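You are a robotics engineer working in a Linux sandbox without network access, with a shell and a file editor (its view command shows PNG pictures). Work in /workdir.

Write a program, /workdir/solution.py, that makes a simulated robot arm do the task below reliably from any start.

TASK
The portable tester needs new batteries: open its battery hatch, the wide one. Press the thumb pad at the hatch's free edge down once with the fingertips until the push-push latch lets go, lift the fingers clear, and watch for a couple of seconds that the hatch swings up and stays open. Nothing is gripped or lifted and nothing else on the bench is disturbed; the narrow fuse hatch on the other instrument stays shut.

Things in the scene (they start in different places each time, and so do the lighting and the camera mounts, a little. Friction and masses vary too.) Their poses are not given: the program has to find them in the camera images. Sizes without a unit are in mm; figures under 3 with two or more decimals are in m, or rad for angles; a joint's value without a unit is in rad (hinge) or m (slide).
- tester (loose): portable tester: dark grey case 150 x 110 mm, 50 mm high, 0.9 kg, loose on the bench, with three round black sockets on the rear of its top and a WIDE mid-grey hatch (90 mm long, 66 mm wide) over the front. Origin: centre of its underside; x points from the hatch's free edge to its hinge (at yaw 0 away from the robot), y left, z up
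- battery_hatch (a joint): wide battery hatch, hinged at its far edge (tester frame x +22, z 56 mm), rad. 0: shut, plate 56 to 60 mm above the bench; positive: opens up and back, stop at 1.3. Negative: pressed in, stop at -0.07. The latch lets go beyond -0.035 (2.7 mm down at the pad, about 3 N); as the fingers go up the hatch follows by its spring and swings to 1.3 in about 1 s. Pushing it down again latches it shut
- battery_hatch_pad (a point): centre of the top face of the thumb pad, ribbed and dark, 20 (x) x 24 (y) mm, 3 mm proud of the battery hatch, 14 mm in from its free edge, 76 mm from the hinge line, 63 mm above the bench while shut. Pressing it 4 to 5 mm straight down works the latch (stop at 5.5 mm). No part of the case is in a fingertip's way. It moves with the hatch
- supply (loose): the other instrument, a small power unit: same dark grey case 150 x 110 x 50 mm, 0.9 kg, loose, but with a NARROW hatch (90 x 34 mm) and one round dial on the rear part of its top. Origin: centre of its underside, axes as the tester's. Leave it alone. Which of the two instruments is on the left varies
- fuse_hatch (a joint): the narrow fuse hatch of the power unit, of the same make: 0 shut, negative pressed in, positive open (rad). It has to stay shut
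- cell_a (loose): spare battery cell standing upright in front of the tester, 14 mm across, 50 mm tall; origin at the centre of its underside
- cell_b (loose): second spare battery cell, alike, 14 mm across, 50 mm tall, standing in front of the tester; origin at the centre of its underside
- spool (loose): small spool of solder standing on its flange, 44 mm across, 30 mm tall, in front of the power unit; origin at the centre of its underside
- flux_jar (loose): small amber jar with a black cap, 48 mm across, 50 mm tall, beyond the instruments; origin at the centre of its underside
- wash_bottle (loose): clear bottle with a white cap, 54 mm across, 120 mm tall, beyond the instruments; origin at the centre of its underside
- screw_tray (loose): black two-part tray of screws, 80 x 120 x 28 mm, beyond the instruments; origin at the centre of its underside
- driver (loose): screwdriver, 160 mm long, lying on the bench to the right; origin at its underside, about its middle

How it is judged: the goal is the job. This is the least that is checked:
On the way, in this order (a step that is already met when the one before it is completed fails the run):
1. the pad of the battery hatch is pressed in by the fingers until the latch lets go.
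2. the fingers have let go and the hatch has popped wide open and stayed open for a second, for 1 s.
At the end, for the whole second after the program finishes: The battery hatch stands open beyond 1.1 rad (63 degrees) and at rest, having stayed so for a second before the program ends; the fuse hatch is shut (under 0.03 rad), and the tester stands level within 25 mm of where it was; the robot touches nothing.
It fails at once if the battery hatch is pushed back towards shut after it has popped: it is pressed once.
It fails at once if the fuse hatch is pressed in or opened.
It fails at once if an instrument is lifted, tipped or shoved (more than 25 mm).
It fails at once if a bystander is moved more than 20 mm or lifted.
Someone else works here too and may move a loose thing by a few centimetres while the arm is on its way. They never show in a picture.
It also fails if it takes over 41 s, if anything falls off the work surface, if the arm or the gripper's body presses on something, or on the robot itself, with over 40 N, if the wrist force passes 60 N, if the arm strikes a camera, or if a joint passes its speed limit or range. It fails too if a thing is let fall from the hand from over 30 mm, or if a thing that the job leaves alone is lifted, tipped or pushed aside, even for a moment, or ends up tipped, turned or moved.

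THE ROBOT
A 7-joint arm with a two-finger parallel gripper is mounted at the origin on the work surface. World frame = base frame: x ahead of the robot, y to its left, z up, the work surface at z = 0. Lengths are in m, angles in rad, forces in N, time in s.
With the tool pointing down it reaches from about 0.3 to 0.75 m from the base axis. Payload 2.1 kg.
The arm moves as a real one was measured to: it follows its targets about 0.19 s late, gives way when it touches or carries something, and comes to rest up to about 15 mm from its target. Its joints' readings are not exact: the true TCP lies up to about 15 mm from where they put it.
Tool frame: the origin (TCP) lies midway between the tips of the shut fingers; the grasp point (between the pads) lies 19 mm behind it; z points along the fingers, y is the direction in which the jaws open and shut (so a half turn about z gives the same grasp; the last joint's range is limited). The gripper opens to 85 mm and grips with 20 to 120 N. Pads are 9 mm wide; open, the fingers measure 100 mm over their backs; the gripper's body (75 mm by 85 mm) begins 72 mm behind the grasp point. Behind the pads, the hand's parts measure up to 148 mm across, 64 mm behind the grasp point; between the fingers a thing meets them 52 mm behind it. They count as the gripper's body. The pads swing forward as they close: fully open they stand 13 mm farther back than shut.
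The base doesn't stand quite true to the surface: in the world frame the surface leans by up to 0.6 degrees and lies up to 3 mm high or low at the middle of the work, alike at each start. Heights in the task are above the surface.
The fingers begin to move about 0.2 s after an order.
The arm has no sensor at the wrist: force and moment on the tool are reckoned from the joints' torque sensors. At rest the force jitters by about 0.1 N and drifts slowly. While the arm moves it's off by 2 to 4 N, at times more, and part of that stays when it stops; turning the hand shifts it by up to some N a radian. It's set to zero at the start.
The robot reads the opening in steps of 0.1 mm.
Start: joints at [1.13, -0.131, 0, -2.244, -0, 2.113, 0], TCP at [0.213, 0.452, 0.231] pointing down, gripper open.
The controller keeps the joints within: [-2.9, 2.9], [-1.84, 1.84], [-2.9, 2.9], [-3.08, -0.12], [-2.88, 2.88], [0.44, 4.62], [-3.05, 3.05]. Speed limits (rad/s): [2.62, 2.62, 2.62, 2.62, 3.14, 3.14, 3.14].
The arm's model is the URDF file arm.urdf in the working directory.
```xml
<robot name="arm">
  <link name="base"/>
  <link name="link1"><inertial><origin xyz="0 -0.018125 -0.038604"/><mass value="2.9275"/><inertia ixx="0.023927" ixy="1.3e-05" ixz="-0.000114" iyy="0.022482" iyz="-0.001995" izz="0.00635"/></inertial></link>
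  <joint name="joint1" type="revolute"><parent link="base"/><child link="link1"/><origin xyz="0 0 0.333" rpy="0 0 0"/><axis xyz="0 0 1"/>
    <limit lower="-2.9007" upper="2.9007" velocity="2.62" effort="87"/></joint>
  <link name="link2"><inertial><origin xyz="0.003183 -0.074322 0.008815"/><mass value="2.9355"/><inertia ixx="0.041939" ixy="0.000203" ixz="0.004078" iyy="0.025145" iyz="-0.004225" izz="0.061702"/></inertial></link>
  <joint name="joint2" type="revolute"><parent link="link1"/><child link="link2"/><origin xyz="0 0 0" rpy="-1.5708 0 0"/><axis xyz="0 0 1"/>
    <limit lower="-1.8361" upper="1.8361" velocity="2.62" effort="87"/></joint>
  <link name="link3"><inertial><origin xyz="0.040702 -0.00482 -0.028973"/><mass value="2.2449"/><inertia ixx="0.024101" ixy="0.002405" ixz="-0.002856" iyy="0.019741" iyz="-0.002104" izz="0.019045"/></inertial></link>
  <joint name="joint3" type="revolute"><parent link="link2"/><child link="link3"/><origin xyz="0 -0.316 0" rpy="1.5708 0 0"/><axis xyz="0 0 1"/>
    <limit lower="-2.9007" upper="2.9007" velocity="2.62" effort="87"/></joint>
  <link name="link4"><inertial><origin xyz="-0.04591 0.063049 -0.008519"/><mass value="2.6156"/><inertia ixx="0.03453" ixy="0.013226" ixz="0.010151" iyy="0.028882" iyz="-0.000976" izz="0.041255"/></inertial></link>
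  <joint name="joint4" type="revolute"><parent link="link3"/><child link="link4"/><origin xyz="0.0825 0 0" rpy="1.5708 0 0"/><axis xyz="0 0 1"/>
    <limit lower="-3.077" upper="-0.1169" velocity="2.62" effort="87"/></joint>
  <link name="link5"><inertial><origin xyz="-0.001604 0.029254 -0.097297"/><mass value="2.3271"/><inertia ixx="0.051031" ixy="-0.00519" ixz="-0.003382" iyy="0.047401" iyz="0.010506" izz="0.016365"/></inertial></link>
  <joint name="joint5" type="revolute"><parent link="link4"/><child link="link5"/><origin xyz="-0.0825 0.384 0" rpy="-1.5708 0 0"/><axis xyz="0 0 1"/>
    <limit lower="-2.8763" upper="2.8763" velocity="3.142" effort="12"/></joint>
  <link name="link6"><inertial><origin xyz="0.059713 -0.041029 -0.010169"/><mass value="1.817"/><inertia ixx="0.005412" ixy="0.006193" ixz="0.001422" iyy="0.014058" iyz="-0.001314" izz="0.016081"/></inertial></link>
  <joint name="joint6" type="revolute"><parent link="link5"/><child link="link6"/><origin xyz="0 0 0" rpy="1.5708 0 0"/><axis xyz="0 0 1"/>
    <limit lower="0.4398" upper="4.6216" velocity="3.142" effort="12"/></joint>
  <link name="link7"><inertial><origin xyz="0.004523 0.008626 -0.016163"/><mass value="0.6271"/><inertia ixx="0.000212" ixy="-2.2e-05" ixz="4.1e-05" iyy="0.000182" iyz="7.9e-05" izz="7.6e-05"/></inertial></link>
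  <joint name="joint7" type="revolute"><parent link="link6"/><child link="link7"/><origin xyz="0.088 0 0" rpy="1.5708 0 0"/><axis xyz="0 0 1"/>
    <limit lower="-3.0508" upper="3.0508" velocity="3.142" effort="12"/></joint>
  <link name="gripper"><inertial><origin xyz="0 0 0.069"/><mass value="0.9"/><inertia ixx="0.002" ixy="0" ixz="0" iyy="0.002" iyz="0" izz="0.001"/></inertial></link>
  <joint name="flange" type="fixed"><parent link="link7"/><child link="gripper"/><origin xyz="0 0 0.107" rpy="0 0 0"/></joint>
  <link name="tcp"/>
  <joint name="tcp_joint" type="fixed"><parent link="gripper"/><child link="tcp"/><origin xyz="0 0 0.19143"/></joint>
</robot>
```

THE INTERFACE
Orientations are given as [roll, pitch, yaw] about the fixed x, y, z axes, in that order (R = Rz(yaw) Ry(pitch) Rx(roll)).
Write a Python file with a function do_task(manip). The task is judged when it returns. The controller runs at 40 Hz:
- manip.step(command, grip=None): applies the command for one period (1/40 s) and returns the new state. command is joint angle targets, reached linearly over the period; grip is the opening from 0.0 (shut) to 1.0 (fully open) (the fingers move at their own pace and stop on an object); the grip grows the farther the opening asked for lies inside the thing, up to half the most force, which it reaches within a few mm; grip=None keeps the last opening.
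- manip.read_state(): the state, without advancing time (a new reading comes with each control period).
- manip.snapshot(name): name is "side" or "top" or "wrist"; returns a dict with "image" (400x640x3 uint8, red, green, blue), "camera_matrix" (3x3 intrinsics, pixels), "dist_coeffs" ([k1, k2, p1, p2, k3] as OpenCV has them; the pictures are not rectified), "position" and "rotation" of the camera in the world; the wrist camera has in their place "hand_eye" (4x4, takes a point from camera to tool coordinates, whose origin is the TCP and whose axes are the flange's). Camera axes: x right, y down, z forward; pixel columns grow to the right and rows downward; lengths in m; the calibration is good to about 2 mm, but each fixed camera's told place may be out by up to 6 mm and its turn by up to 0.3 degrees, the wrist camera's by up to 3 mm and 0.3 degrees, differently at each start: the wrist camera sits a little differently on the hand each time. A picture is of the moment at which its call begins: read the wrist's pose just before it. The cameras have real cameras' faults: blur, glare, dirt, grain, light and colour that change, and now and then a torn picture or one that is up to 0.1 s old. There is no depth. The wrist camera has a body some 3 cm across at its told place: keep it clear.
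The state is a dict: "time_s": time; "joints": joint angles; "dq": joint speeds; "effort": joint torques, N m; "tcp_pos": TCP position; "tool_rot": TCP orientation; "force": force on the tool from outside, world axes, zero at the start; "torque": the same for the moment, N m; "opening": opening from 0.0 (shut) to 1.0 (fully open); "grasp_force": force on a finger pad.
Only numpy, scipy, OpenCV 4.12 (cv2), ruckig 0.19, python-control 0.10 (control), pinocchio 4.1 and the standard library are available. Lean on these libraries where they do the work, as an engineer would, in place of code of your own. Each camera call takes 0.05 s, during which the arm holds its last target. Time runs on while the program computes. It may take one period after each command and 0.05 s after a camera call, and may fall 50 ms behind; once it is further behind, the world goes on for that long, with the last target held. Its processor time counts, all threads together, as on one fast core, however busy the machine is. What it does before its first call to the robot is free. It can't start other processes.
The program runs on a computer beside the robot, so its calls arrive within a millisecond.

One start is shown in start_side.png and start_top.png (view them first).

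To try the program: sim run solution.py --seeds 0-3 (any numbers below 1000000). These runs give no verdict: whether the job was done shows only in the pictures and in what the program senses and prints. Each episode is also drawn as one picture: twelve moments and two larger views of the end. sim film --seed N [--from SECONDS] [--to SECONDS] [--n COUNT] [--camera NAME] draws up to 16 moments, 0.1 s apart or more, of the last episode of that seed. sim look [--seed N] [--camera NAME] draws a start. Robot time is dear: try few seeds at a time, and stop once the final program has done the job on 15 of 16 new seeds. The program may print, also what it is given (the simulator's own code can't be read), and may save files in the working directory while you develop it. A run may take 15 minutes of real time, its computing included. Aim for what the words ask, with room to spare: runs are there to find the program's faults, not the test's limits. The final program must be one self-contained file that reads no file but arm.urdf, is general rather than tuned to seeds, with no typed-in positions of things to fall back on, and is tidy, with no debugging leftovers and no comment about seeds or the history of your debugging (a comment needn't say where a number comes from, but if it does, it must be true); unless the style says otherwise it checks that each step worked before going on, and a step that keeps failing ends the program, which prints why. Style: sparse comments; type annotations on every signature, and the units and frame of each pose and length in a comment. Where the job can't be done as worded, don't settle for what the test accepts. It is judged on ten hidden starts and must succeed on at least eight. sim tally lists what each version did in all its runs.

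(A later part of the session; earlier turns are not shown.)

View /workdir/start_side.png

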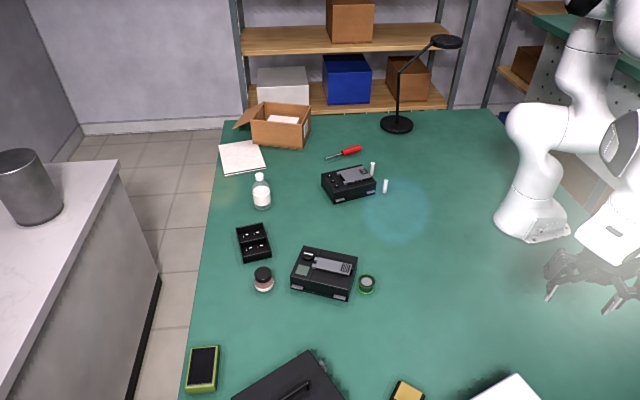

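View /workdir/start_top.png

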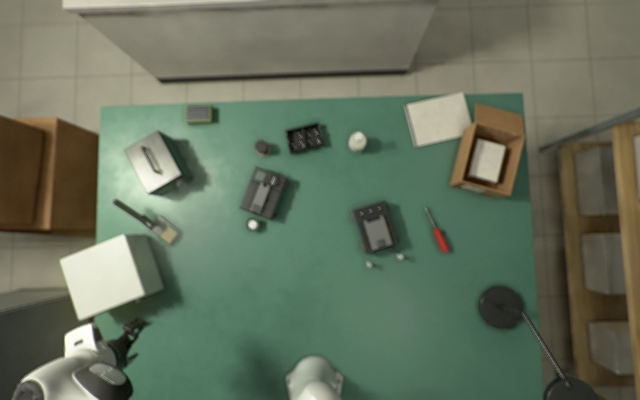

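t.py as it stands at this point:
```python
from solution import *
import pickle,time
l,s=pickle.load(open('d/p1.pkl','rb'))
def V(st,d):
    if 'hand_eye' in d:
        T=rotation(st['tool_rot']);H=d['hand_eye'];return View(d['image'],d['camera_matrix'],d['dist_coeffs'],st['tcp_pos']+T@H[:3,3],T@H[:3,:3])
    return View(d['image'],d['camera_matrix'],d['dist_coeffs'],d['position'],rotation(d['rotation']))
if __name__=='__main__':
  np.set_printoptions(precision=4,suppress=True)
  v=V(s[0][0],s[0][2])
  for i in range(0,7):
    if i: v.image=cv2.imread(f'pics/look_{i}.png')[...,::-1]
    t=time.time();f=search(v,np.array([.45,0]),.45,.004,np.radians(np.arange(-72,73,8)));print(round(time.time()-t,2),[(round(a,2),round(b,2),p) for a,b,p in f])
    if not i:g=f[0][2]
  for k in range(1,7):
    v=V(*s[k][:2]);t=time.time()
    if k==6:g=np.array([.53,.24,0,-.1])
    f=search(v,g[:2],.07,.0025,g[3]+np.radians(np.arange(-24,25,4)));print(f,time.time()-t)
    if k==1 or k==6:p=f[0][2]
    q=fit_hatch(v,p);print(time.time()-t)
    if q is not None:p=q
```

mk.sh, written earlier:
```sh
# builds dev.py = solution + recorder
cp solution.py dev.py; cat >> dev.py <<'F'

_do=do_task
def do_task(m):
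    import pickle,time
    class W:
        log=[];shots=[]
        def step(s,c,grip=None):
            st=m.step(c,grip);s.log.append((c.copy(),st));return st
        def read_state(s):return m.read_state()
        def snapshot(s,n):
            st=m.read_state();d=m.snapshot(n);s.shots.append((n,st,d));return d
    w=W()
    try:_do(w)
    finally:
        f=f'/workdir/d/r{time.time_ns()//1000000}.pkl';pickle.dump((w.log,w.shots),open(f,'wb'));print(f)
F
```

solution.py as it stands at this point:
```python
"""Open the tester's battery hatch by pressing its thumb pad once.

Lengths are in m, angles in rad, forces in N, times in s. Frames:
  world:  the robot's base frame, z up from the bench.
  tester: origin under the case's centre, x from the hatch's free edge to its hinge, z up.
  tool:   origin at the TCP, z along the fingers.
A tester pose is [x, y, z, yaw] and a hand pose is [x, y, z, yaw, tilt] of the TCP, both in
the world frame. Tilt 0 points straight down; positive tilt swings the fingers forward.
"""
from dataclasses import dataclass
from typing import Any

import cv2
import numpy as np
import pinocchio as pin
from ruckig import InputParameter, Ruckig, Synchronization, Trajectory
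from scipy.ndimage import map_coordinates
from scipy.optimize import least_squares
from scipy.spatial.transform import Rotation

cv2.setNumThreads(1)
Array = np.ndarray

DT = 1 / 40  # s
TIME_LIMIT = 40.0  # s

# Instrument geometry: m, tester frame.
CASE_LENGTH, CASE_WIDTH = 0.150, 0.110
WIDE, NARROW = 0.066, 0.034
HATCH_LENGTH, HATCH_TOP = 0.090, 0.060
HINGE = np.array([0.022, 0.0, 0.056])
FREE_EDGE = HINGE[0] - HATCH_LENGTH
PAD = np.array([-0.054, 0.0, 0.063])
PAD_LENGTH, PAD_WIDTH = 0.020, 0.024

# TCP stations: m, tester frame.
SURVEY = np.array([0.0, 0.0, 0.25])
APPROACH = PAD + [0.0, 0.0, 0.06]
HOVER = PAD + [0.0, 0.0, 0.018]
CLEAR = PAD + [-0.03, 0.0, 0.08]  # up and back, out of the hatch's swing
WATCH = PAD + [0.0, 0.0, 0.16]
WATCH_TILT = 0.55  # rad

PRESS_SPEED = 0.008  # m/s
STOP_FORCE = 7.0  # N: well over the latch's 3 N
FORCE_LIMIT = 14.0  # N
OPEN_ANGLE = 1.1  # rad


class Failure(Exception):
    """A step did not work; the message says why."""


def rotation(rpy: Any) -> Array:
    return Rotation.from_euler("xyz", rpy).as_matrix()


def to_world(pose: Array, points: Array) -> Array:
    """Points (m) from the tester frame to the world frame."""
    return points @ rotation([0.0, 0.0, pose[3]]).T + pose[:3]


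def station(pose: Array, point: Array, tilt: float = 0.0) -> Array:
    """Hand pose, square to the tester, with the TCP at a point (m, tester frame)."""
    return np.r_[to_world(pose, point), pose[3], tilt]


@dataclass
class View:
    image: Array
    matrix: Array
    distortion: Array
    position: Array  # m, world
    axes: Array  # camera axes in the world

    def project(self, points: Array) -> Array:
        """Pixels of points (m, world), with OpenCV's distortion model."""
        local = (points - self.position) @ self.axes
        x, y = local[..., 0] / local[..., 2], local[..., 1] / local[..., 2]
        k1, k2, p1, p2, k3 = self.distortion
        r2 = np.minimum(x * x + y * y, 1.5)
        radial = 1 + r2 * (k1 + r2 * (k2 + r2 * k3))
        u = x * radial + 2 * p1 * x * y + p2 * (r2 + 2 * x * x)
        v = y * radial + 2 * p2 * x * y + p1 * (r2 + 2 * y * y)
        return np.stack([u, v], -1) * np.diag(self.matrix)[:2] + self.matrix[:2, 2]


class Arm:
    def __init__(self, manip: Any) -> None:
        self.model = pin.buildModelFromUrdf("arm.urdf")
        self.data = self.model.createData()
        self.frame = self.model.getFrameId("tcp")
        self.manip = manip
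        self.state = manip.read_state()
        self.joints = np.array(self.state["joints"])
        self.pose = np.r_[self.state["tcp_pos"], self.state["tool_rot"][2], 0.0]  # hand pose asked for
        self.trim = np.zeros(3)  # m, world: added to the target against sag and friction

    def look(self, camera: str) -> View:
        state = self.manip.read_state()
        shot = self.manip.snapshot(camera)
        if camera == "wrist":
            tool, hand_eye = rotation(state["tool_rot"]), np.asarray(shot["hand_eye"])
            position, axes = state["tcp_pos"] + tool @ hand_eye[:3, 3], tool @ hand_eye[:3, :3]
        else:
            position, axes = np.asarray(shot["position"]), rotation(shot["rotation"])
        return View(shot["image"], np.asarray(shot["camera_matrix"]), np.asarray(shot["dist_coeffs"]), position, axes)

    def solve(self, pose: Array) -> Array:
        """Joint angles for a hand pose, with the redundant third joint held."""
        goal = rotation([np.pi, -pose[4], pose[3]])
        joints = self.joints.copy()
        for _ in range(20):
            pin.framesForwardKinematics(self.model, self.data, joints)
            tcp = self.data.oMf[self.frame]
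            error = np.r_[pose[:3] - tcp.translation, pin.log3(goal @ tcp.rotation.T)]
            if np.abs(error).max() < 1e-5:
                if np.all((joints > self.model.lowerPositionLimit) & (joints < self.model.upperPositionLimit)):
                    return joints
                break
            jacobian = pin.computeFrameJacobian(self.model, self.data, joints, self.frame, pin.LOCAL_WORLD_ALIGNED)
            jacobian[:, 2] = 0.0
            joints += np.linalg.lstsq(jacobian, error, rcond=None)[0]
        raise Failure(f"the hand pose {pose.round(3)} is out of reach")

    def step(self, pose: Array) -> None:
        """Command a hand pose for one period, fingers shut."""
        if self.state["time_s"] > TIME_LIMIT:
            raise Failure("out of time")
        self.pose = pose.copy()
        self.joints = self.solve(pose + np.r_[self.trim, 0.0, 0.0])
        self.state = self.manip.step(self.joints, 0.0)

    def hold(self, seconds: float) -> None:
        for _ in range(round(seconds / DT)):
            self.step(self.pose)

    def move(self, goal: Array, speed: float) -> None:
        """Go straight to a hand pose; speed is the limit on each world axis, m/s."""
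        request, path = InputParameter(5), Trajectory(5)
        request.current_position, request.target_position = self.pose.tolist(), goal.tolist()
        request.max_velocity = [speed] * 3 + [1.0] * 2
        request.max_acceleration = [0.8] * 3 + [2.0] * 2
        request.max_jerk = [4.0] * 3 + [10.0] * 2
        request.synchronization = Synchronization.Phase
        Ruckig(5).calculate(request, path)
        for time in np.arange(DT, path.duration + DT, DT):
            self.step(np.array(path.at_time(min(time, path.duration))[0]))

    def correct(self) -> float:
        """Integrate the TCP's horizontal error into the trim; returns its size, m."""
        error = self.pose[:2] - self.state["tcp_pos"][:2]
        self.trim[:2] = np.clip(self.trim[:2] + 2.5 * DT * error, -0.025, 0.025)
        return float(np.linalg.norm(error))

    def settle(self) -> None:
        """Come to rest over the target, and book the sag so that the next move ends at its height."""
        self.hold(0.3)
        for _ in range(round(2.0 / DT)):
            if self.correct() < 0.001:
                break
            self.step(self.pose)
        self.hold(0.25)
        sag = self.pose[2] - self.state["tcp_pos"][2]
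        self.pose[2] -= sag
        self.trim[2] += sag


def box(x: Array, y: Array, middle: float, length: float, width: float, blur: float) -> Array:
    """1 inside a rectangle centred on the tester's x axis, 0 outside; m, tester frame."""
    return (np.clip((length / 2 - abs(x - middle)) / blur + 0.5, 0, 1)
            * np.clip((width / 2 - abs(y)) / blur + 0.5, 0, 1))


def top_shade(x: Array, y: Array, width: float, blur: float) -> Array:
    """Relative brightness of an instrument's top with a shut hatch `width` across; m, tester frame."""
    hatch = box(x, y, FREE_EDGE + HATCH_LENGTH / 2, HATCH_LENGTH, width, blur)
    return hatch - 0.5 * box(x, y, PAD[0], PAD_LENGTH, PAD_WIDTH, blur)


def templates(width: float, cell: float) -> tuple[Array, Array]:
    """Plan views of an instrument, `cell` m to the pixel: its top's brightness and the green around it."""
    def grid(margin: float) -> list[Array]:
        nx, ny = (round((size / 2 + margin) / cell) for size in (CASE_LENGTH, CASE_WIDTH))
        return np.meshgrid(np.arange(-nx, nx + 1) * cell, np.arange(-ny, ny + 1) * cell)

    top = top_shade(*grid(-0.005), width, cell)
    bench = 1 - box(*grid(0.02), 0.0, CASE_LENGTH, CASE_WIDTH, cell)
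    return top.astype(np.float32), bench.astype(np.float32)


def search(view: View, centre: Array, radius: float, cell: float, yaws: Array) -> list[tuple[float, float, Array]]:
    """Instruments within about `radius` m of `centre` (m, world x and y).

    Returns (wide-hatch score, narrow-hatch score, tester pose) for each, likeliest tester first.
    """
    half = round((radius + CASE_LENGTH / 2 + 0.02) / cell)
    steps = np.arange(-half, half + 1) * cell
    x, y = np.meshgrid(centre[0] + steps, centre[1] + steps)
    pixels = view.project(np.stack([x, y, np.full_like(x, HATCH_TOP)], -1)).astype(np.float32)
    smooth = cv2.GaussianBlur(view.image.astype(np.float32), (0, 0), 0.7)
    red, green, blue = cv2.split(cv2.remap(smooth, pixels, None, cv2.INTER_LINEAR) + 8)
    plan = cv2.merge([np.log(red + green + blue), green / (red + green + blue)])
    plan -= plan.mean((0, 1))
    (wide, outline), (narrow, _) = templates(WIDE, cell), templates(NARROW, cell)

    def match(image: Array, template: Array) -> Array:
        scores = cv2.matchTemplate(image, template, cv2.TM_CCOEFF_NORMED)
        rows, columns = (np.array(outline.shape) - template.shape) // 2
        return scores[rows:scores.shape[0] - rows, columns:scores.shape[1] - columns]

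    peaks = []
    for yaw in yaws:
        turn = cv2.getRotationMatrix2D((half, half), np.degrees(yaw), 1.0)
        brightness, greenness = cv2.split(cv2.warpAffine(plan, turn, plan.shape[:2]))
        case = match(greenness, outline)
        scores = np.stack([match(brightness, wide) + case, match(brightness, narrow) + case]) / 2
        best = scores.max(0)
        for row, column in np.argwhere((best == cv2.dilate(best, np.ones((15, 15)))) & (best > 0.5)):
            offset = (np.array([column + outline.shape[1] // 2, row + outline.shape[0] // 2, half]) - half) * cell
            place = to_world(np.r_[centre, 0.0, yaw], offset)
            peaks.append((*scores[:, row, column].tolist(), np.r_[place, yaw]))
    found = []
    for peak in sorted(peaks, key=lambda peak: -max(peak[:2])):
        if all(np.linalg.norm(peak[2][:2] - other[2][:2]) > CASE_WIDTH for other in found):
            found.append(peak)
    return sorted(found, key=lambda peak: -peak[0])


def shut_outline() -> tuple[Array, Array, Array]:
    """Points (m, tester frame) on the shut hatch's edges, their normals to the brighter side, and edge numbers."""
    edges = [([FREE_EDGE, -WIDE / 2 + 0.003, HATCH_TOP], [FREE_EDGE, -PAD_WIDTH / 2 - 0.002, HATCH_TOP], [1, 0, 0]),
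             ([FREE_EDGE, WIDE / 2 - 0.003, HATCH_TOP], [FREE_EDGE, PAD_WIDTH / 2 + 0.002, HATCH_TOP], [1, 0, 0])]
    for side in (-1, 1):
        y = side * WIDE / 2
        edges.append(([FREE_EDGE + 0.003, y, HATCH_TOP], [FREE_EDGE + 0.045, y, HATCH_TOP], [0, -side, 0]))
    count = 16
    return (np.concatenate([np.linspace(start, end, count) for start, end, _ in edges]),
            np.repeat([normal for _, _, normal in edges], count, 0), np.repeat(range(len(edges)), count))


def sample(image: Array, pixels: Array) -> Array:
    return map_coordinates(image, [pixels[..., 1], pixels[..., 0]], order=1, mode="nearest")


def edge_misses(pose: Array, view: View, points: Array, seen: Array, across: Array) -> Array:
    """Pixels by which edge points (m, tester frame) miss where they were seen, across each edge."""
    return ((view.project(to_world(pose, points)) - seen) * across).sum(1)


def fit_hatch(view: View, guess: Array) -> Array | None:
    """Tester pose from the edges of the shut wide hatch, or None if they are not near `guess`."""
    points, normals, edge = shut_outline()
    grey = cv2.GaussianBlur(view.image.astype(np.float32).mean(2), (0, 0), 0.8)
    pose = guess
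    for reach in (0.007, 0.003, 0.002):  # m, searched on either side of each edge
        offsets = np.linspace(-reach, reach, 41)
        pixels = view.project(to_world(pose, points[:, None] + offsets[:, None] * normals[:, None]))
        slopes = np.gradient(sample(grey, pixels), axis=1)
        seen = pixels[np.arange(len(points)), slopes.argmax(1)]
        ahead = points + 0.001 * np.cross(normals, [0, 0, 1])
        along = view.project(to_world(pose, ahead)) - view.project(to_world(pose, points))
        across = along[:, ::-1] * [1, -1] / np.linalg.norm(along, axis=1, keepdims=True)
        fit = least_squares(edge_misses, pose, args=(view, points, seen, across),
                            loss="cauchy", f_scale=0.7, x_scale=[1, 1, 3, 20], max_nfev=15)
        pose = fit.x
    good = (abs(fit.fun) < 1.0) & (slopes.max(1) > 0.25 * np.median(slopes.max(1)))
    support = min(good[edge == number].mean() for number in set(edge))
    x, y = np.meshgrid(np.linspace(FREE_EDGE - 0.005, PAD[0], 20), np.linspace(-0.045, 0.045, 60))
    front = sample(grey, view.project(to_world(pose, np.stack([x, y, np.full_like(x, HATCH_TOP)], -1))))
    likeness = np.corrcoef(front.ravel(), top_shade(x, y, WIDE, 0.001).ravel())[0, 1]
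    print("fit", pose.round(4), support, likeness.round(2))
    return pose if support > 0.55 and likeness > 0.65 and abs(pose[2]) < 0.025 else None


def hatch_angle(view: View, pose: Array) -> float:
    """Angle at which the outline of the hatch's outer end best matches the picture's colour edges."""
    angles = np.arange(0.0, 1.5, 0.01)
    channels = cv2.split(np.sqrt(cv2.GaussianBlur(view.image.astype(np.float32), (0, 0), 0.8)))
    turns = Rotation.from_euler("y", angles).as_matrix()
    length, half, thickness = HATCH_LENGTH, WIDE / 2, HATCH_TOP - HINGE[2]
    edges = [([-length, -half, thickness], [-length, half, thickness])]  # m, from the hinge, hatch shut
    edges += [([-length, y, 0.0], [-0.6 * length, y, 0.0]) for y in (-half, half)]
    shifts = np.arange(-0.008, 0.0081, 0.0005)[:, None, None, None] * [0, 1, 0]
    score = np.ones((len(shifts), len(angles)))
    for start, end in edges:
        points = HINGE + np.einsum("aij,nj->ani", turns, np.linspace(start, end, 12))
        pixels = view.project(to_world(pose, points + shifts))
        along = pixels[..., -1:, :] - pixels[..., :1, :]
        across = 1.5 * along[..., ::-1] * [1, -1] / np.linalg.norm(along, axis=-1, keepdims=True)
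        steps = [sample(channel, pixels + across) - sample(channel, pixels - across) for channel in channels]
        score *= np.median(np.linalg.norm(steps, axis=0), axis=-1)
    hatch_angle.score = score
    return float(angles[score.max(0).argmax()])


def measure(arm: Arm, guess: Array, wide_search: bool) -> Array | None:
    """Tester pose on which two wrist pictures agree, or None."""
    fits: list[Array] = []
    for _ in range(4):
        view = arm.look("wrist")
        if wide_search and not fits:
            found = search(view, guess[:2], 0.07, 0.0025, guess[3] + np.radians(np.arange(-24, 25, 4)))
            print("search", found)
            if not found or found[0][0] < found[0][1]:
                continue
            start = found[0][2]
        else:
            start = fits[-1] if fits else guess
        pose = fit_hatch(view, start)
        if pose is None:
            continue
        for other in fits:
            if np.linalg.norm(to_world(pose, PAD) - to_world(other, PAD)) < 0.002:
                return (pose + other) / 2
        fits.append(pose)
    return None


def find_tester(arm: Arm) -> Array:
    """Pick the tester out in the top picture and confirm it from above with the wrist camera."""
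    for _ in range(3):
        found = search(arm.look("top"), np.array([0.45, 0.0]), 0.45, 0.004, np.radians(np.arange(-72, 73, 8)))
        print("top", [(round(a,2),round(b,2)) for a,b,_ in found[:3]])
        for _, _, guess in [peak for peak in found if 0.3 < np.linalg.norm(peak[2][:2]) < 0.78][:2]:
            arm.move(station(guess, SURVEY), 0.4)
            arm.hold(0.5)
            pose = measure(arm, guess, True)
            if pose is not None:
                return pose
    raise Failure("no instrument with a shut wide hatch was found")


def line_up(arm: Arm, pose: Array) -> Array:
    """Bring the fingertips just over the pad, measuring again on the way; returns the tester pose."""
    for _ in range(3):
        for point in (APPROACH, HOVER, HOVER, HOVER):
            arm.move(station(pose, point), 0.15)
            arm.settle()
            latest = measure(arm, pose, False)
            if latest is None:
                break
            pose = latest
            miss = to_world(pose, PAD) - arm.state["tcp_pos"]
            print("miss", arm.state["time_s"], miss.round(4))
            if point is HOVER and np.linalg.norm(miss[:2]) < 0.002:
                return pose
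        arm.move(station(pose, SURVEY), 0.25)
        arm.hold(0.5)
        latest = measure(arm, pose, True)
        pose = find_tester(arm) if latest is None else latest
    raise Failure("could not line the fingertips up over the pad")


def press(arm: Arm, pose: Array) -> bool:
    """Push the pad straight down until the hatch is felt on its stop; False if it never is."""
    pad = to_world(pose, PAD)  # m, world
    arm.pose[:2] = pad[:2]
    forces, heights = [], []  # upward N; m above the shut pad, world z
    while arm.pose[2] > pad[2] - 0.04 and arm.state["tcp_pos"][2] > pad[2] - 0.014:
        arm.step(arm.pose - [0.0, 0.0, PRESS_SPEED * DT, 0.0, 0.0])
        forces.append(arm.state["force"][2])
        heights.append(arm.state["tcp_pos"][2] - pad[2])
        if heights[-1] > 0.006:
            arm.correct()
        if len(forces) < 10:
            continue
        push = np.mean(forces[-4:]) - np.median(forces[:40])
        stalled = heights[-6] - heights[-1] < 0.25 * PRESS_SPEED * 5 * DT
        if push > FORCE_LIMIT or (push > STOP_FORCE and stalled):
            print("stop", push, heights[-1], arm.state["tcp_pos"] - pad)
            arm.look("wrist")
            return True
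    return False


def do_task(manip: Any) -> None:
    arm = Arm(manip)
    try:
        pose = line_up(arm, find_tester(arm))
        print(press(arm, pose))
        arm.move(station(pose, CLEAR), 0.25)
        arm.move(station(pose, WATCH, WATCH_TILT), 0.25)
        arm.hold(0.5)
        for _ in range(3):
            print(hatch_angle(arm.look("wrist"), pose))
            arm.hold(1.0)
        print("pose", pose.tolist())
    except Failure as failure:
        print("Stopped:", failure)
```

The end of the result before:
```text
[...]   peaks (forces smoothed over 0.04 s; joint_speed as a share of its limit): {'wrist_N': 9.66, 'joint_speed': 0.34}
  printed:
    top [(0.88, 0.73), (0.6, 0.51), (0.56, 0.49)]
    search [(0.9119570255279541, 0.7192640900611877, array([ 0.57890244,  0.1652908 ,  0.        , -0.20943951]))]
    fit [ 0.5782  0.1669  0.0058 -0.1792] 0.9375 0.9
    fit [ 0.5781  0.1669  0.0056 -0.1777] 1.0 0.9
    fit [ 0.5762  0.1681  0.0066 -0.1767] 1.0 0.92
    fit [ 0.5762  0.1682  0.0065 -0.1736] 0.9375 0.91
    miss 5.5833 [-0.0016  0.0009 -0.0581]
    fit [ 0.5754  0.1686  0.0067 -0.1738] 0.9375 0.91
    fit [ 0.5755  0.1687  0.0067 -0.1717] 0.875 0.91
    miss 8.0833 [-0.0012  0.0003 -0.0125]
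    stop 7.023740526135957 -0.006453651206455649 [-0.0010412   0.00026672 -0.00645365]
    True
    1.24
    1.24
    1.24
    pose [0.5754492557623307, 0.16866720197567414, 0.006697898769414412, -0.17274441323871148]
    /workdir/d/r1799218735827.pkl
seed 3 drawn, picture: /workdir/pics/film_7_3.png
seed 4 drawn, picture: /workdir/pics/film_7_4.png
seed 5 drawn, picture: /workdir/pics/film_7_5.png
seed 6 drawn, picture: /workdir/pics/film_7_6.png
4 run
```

```bash
cd /workdir; cat > v.py <<'E'
from t import *
import sys,re
txt=open(sys.argv[1]).read()
rows=[]
for blk in re.split(r'\nseed (?=\d+: )','\n'+txt)[1:]:
    f=re.search(r'/workdir/d/\S+',blk).group();l,s=pickle.load(open(f,'rb'));seed=blk.split(':')[0]
    w=[x for x in s if x[0]=='wrist'];k=int(np.argmin([x[1]['tcp_pos'][2] for x in w]))
    c=lambda x,a,b,n:cv2.resize(cv2.convertScaleAbs(x[2]['image'][a:a+n,b:b+n,::-1],alpha=1.3),(400,400),interpolation=cv2.INTER_CUBIC)
    r=np.hstack([c(w[k-1],170,210,190),c(w[k],205,255,100),c(w[-1],20,190,240)]);cv2.putText(r,seed,(5,25),0,1,(0,0,255),2);rows.append(r)
cv2.imwrite('m.png',np.vstack(rows))
E
python3 v.py run4.txt
```

View /workdir/m.png

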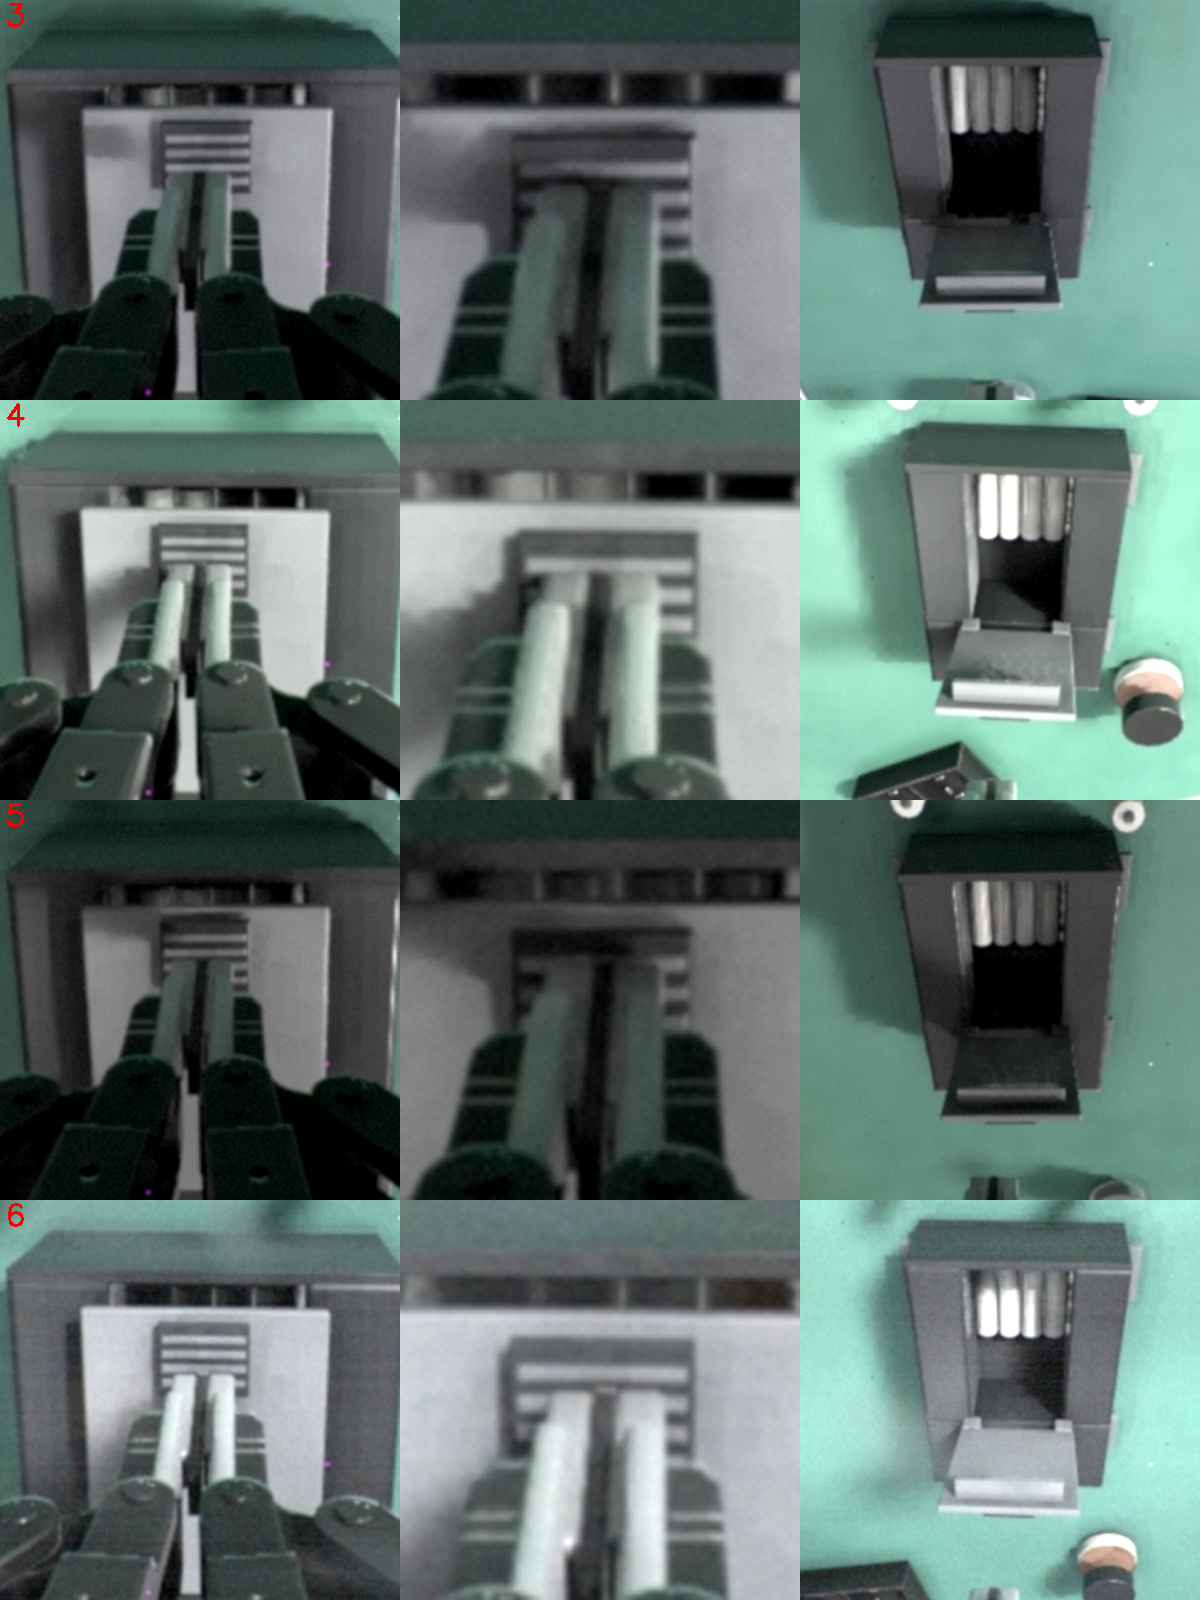

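```bash
cd /workdir; python3 - <<'E'
s=open('solution.py').read()
def rep(a,b):
    global s
    assert s.count(a)==1,a
    s=s.replace(a,b)
rep('''        slopes = np.gradient(sample(grey, pixels), axis=1)
''','''        profiles = sample(grey, pixels)
        slopes = np.gradient(profiles, axis=1) / (profiles.mean(1, keepdims=True) + 8)
''')
rep("np.corrcoef(front.ravel(),","np.corrcoef(np.log(front + 8).ravel(),")
rep('print("fit", pose.round(4), support, likeness.round(2))','print("fit", pose.round(4), support, likeness.round(2)); fit_hatch.last = pose, support, likeness, [good[edge == number].mean() for number in set(edge)]')
open('solution.py','w').write(s)
E
cat > o.py <<'E'
from t import *
import solution,sys,re,io,contextlib
rng=np.random.default_rng(0);np.set_printoptions(precision=2,suppress=True,linewidth=170)
txt=open(sys.argv[1]).read()
def fit(v,p):
    with contextlib.redirect_stdout(io.StringIO()):fit_hatch(v,p)
    return fit_hatch.last
for blk in re.split(r'\nseed (?=\d+: )','\n'+txt)[1:]:
    f=re.search(r'/workdir/d/\S+',blk).group();l,s=pickle.load(open(f,'rb'));print('seed',blk.split(':')[0])
    pose=np.array(eval(re.search(r'pose (\[.*\])',blk).group(1)))
    w=[x for x in s if x[0]=='wrist'];k=int(np.argmin([x[1]['tcp_pos'][2] for x in w]))
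    for j in (2,k-1):
        v=V(*w[j][1:]);p,su,li,e=fit(v,pose);bad=[];ok=0
        for i in range(120):
            g=pose+np.r_[rng.uniform(-1,1,2)*rng.choice([.01,.02,.04]),0,rng.normal()*.08]
            q,a,b,_=fit(v,g);err=np.linalg.norm(to_world(q,PAD)-to_world(p,PAD))
            if err>.004 and abs(q[2])<.025:bad.append((round(b,2),a,round(err*1000)))
        print('  ',su,li.round(2),np.array(e),'worst false',[tuple(map(float,b)) for b in sorted([b for b in bad if b[1]>.4])[-3:]])
    a=hatch_angle(V(*w[-1][1:]),pose);sc=hatch_angle.score.max(0);print('   angle',a,sc.max().round(2),sc[:110].max().round(2),sc[:110].argmax())
    if len(sys.argv)>2: print(np.array([st['tcp_pos'][2]*1000 for c,st in l if 5.5<st['time_s']<9])[::3].round(1))
E
python3 o.py run4.txt z
```

```text
seed 3
   0.9375 0.82 [0.94 1.   1.   1.  ] worst false [(-0.01, 0.4375, 36.0), (0.13, 0.8125, 10.0), (0.71, 0.5, 5.0)]
   1.0 0.75 [1. 1. 1. 1.] worst false [(-0.21, 0.4375, 30.0), (-0.12, 0.5, 19.0), (0.09, 0.75, 10.0)]
   angle 1.24 37.63 5.42 108
[125.5 125.8 126.1 126.3 126.5 126.6 126.6 126.5 126.4 126.4 126.1 124.9 122.  116.6 108.8  99.7  91.4  85.4  82.   81.1  81.2  81.2  81.2  81.2  81.2  81.2  81.2  81.2
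  81.2  81.1  80.8  80.5  80.2  79.8  79.5  79.2  79.   78.9  78.8  78.8  78.7  78.5  78.1  77.6]
seed 4
   0.875 0.75 [0.88 1.   1.   1.  ] worst false [(-0.18, 0.5, 33.0), (-0.09, 0.4375, 37.0), (0.33, 0.5, 41.0)]
   0.9375 0.72 [0.94 0.94 1.   1.  ] worst false [(-0.35, 0.625, 18.0), (-0.35, 0.625, 18.0), (-0.35, 0.625, 18.0)]
   angle 1.25 47.45 24.8 36
[128.1 128.5 128.9 129.1 129.2 129.2 129.2 129.  128.9 128.9 128.3 126.5 122.6 116.1 107.5  98.2  90.3  85.2  83.1  82.9  83.   83.   83.   83.   83.   83.   83.   83.
  82.8  82.5  82.   81.5  81.   80.6  80.3  80.1  80.1  80.2  80.3  80.4  80.6  80.6  80.4  80.1]
seed 5
   0.9375 0.76 [0.94 1.   1.   1.  ] worst false [(-0.01, 0.8125, 10.0), (-0.0, 0.625, 19.0), (0.12, 0.4375, 24.0)]
   0.75 0.67 [0.75 1.   1.   1.  ] worst false [(-0.18, 0.4375, 28.0), (-0.1, 0.5, 19.0), (-0.07, 0.4375, 23.0)]
   angle 1.28 33.04 12.74 79
[122.6 122.9 123.2 123.4 123.5 123.6 123.5 123.4 123.4 123.3 122.8 121.2 117.6 111.4 103.1  94.4  87.   82.2  79.9  79.6  79.7  79.7  79.7  79.7  79.7  79.7  79.7  79.7
  79.6  79.4  79.1  78.8  78.4  78.1  77.9  77.7  77.5  77.4  77.4  77.3  77.1  76.7  76.2  75.8]
seed 6
   1.0 0.89 [1. 1. 1. 1.] worst false [(-0.23, 0.5625, 26.0), (-0.19, 0.5, 24.0), (-0.16, 0.4375, 42.0)]
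   0.875 0.83 [1.   1.   0.88 1.  ] worst false [(0.19, 0.5625, 23.0), (0.19, 0.625, 23.0)]
   angle 1.24 7.01 4.41 35
[127.7 127.6 127.5 127.5 127.3 126.5 124.2 119.6 112.6 104.1  95.8  89.6  86.   85.   85.   85.   85.1  85.1  85.1  85.1  85.1  85.   84.9  84.7  84.3  83.8  83.4  83.
  82.7  82.4  82.2  82.1  82.1  82.2  82.3  82.3  82.   81.6  81.1  80.7  80.3  80.   79.7  79.5]
```

```bash
cd /workdir; python3 - <<'E'
s=open('solution.py').read()
def rep(a,b):
    global s
    assert s.count(a)==1,a
    s=s.replace(a,b)
rep("np.corrcoef(np.log(front + 8).ravel(),","np.corrcoef(front.ravel(),")
rep("support > 0.55 and likeness > 0.65","support > 0.45 and likeness > 0.55")
rep("[0.0, 0.0, 0.018]","[0.0, 0.0, 0.024]")
rep("APPROACH = PAD + [0.0, 0.0, 0.06]","APPROACH = PAD + [0.0, 0.0, 0.07]")
a=s.index('def do_task')
s=s[:a]+'''def watch(arm: Arm, pose: Array) -> bool:
    """Watch until the hatch has stood open and still for 2 s (True), or is seen to be shut (False)."""
    arm.move(station(pose, WATCH, WATCH_TILT), 0.25)
    arm.hold(0.5)
    angles, shut = [], 0
    for _ in range(12):
        view = arm.look("wrist")
        if fit_hatch(view, pose) is not None:
            shut += 1
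            angles.append(0.0)
        else:
            angles.append(hatch_angle(view, pose))
        if shut >= 2:
            return False
        recent = np.array(angles[-6:])
        usual = np.median(recent)
        steady = abs(recent - usual) < 0.06
        if len(recent) == 6 and usual > OPEN_ANGLE and steady[0] and steady[-1] and steady.sum() >= 5:
            print(f"The battery hatch stands open at about {usual:.2f} rad.", angles)
            return True
        arm.hold(0.4)
    raise Failure(f"the hatch is seen neither shut nor standing open (last angles {recent.round(2)} rad)")


def open_hatch(arm: Arm) -> None:
    pose = find_tester(arm)
    for _ in range(2):
        pose = line_up(arm, pose)
        if not press(arm, pose):
            print("The hatch's stop was not felt.")
        print("pose", pose.tolist())
        arm.move(station(pose, CLEAR), 0.25)
        if watch(arm, pose):
            return
        print("The hatch is still shut.")
    raise Failure("the latch did not let go")


def do_task(manip: Any) -> None:
    try:
        open_hatch(Arm(manip))
    except Failure as failure:
        print(f"Stopped: {failure}.")
'''
open('solution.py','w').write(s)
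E
sh mk.sh; cp dev.py fault.py; cat >> fault.py <<'E'
_press=press;_find=find_tester;n=[0]
def press(arm,pose):
    n[0]+=1
    return False if n[0]==1 else _press(arm,pose)
def find_tester(arm):
    return _find(arm)+[.02,-.03,0,.1]
E
sim run fault.py --seeds 7-8 | cut -c1-200 | tee runf.txt
```

```text
seed 7: ran (33.18 s, 0.13 s of it while the program computed)
  peaks (forces smoothed over 0.04 s; joint_speed as a share of its limit): {'wrist_N': 9.12, 'joint_speed': 0.42}
  printed:
    top [(0.93, 0.76), (0.56, 0.76), (0.51, 0.42)]
    search [(0.9215791821479797, 0.7397722005844116, array([ 0.5361167 , -0.155444  ,  0.        , -0.34906585]))]
    fit [ 0.5361 -0.1558  0.0035 -0.3604] 1.0 0.9
    fit [ 0.5361 -0.1558  0.0033 -0.3595] 1.0 0.89
    fit [ 0.5504 -0.1884  0.003  -0.2988] 0.0625 0.05
    fit [ 0.5604 -0.1791 -0.0118 -0.1234] 0.125 0.06
    fit [ 0.5557 -0.1936 -0.0207 -0.287 ] 0.125 0.06
    fit [ 0.5609 -0.1886 -0.0378 -0.3346] 0.0 0.05
    search [(0.9227592945098877, 0.7435697913169861, array([ 0.53736289, -0.15559685,  0.        , -0.32976645]))]
    fit [ 0.537  -0.1561  0.0029 -0.3607] 1.0 0.9
    fit [ 0.537  -0.1561  0.0028 -0.3595] 1.0 0.9
    fit [ 0.5348 -0.1546  0.0036 -0.3572] 0.9375 0.9
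    fit [ 0.535  -0.1544  0.0031 -0.3527] 0.9375 0.9
    miss 9.975 [-0.0013  0.0008 -0.0654]
    fit [ 0.5346 -0.1536  0.003  -0.3482] 0.8125 0.9
    fit [ 0.5345 -0.1537  0.0029 -0.3515] 0.8125 0.9
    miss 12.175 [-0.0008  0.0005 -0.0289]
    The hatch's stop was not felt.
    pose [0.5345350102109121, -0.15362710517758926, 0.0029488106632008905, -0.3498344566674473]
    fit [ 0.5358 -0.1499  0.0053 -0.3515] 0.875 0.85
    fit [ 0.5361 -0.15    0.0048 -0.3524] 0.625 0.86
    The hatch is still shut.
    fit [ 0.5348 -0.1537  0.004  -0.3508] 0.9375 0.9
    fit [ 0.5347 -0.1536  0.0041 -0.3493] 0.9375 0.9
    miss 18.175 [ 0.0008 -0.0007 -0.0627]
    fit [ 0.5346 -0.1534  0.0037 -0.3509] 0.9375 0.9
    fit [ 0.5346 -0.1534  0.0038 -0.3523] 0.875 0.9
    miss 20.3 [-0.0017  0.0003 -0.03  ]
    stop 7.028528648399622 -0.006457739589367559 [-0.00014177  0.0002542  -0.00645774]
    pose [0.5346183398761639, -0.1534034191233229, 0.0037499916018850377, -0.3515567195407091]
    fit [ 0.5383 -0.1448 -0.0119 -0.3356] 0.0 0.49
    fit [ 0.5275 -0.156   0.0018 -0.393 ] 0.0625 0.3
    fit [ 0.5406 -0.1577 -0.0223 -0.3728] 0.0625 0.37
    fit [ 0.5261 -0.159  -0.0018 -0.4594] 0.0 0.31
    fit [ 0.5358 -0.1569 -0.0133 -0.3742] 0.25 0.33
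    fit [ 0.5391 -0.1575 -0.0197 -0.3739] 0.125 0.36
    The battery hatch stands open at about 1.26 rad. [1.26, 1.26, 1.26, 1.26, 1.26, 1.27]
    /workdir/d/r1799218837993.pkl
seed 8: ran (32.12 s, 0.12 s of it while the program computed)
  peaks (forces smoothed over 0.04 s; joint_speed as a share of its limit): {'wrist_N': 7.22, 'joint_speed': 0.34}
  printed:
    top [(0.88, 0.72), (0.62, 0.84), (0.5, 0.41)]
    search [(0.8925273418426514, 0.7170552611351013, array([0.54643282, 0.24650783, 0.        , 0.34906585]))]
    fit [0.5452 0.2462 0.0074 0.3254] 1.0 0.85
    fit [0.5453 0.2462 0.0069 0.3269] 1.0 0.85
    fit [ 0.5618  0.222  -0.0069  0.6738] 0.0 0.26
    fit [ 0.5653  0.2247 -0.0228  0.6795] 0.125 0.27
    fit [0.5579 0.2206 0.0096 0.6775] 0.375 0.26
    fit [ 0.5642  0.2224 -0.0172  0.6432] 0.1875 0.29
    search [(0.8578025698661804, 0.7072281241416931, array([0.54643936, 0.2445617 , 0.        , 0.28654336]))]
    fit [0.5467 0.2457 0.0046 0.3115] 1.0 0.83
    fit [0.5467 0.2456 0.005  0.3095] 1.0 0.83
    fit [0.5447 0.2454 0.0053 0.3155] 1.0 0.83
    fit [0.5447 0.2454 0.005  0.3151] 1.0 0.83
    miss 9.4333 [-0.0008 -0.0001 -0.0654]
    fit [0.544  0.2455 0.0058 0.313 ] 0.9375 0.83
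    fit [0.5441 0.2456 0.0054 0.3139] 0.9375 0.83
    miss 11.6333 [-0.0011 -0.     -0.0282]
    The hatch's stop was not felt.
    pose [0.5440353243485938, 0.24557483425460616, 0.005579033543326993, 0.31344260647698496]
    fit [0.5422 0.2498 0.0081 0.303 ] 0.6875 0.88
    fit [0.5424 0.25   0.0077 0.3051] 0.8125 0.88
    The hatch is still shut.
    fit [0.5443 0.2456 0.0065 0.3116] 0.75 0.85
    fit [0.5444 0.2458 0.0059 0.3153] 1.0 0.86
    miss 17.6333 [ 0.001   0.0004 -0.0632]
    fit [0.5441 0.246  0.0058 0.3162] 0.9375 0.85
    fit [0.5439 0.2462 0.0057 0.3231] 1.0 0.85
    miss 19.7333 [-0.0015 -0.001  -0.0301]
    stop 7.137389826985429 -0.004556476669222223 [-2.88523317e-04  3.17902917e-05 -4.55647667e-03]
    pose [0.54403532555258, 0.24611374321747959, 0.005778984085771958, 0.31968293543571946]
    fit [0.5359 0.2403 0.009  0.3027] 0.0 0.33
    fit [ 5.404e-01  2.422e-01 -1.000e-04  2.978e-01] 0.0 0.33
    fit [ 0.5507  0.2389 -0.0147  0.2242] 0.0 0.3
    fit [ 0.5767  0.2548 -0.0755  0.2951] 0.375 0.49
    fit [ 0.5418  0.2428 -0.0027  0.2929] 0.0 0.33
    fit [0.5404 0.2379 0.0025 0.301 ] 0.0 0.35
    The battery hatch stands open at about 1.27 rad. [1.27, 1.27, 1.27, 1.27, 1.27, 1.27]
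    /workdir/d/r1799218837279.pkl
seed 7 drawn, picture: /workdir/pics/film_9_7.png
seed 8 drawn, picture: /workdir/pics/film_9_8.png
2 run
```

```bash
cd /workdir; cat > h.py <<'E'
from t import *
import solution,sys,re,inspect
cases=[]
for fn in sys.argv[1:]:
  txt=open(fn).read()
  for blk in re.split(r'\nseed (?=\d+: )','\n'+txt)[1:]:
    f=re.search(r'/workdir/d/\S+',blk).group();l,s=pickle.load(open(f,'rb'))
    pose=np.array(eval(re.search(r'pose (\[.*\])',blk).group(1)))
    w=[x for x in s if x[0]=='wrist' and abs(x[1]['tool_rot'][1])>.3]
    cases.append((blk.split(':')[0],V(*w[-1][1:]),pose))
    if 'still shut' in blk:cases.append(('shut',V(*w[0][1:]),pose))
src=inspect.getsource(hatch_angle)
old=[x for x in src.split('\n') if 'channels =' in x][0]
for k in (0,1,3,6):
    ns=dict(vars(solution))
    exec(src if not k else src.replace(old,f"    r,g,b=cv2.split(np.log(cv2.GaussianBlur(view.image.astype(np.float32),(0,0),0.8)+15));channels=[(r+g+b)/3,{k}*(g-r)]"),ns);h=ns['hatch_angle'];o=[]
    for n,v,p in cases:
        a=h(v,p);sc=h.score.max(0);o.append(f'{n}:{a:.2f}/{(sc[111:].max()/sc[:105].max()):.2f}')
    print(k,*o)
E
python3 h.py run4.txt runf.txt
```

```text
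0 3:1.24/13.33 4:1.25/1.91 5:1.28/2.59 6:1.24/1.59 7:1.28/4.45 shut:0.02/0.02 8:1.28/8.77 shut:0.02/0.02
1 3:1.23/7.67 4:1.25/1.11 5:1.28/2.23 6:0.35/0.83 7:1.32/2.57 shut:0.02/0.05 8:1.27/3.36 shut:0.02/0.03
3 3:1.28/10.86 4:1.30/2.43 5:1.32/5.01 6:1.29/1.48 7:1.32/6.04 shut:0.02/0.13 8:1.32/7.01 shut:0.02/0.10
6 3:1.28/10.79 4:1.32/6.26 5:1.32/7.68 6:1.31/3.45 7:1.33/8.19 shut:0.02/0.34 8:1.32/12.60 shut:0.02/0.32
```

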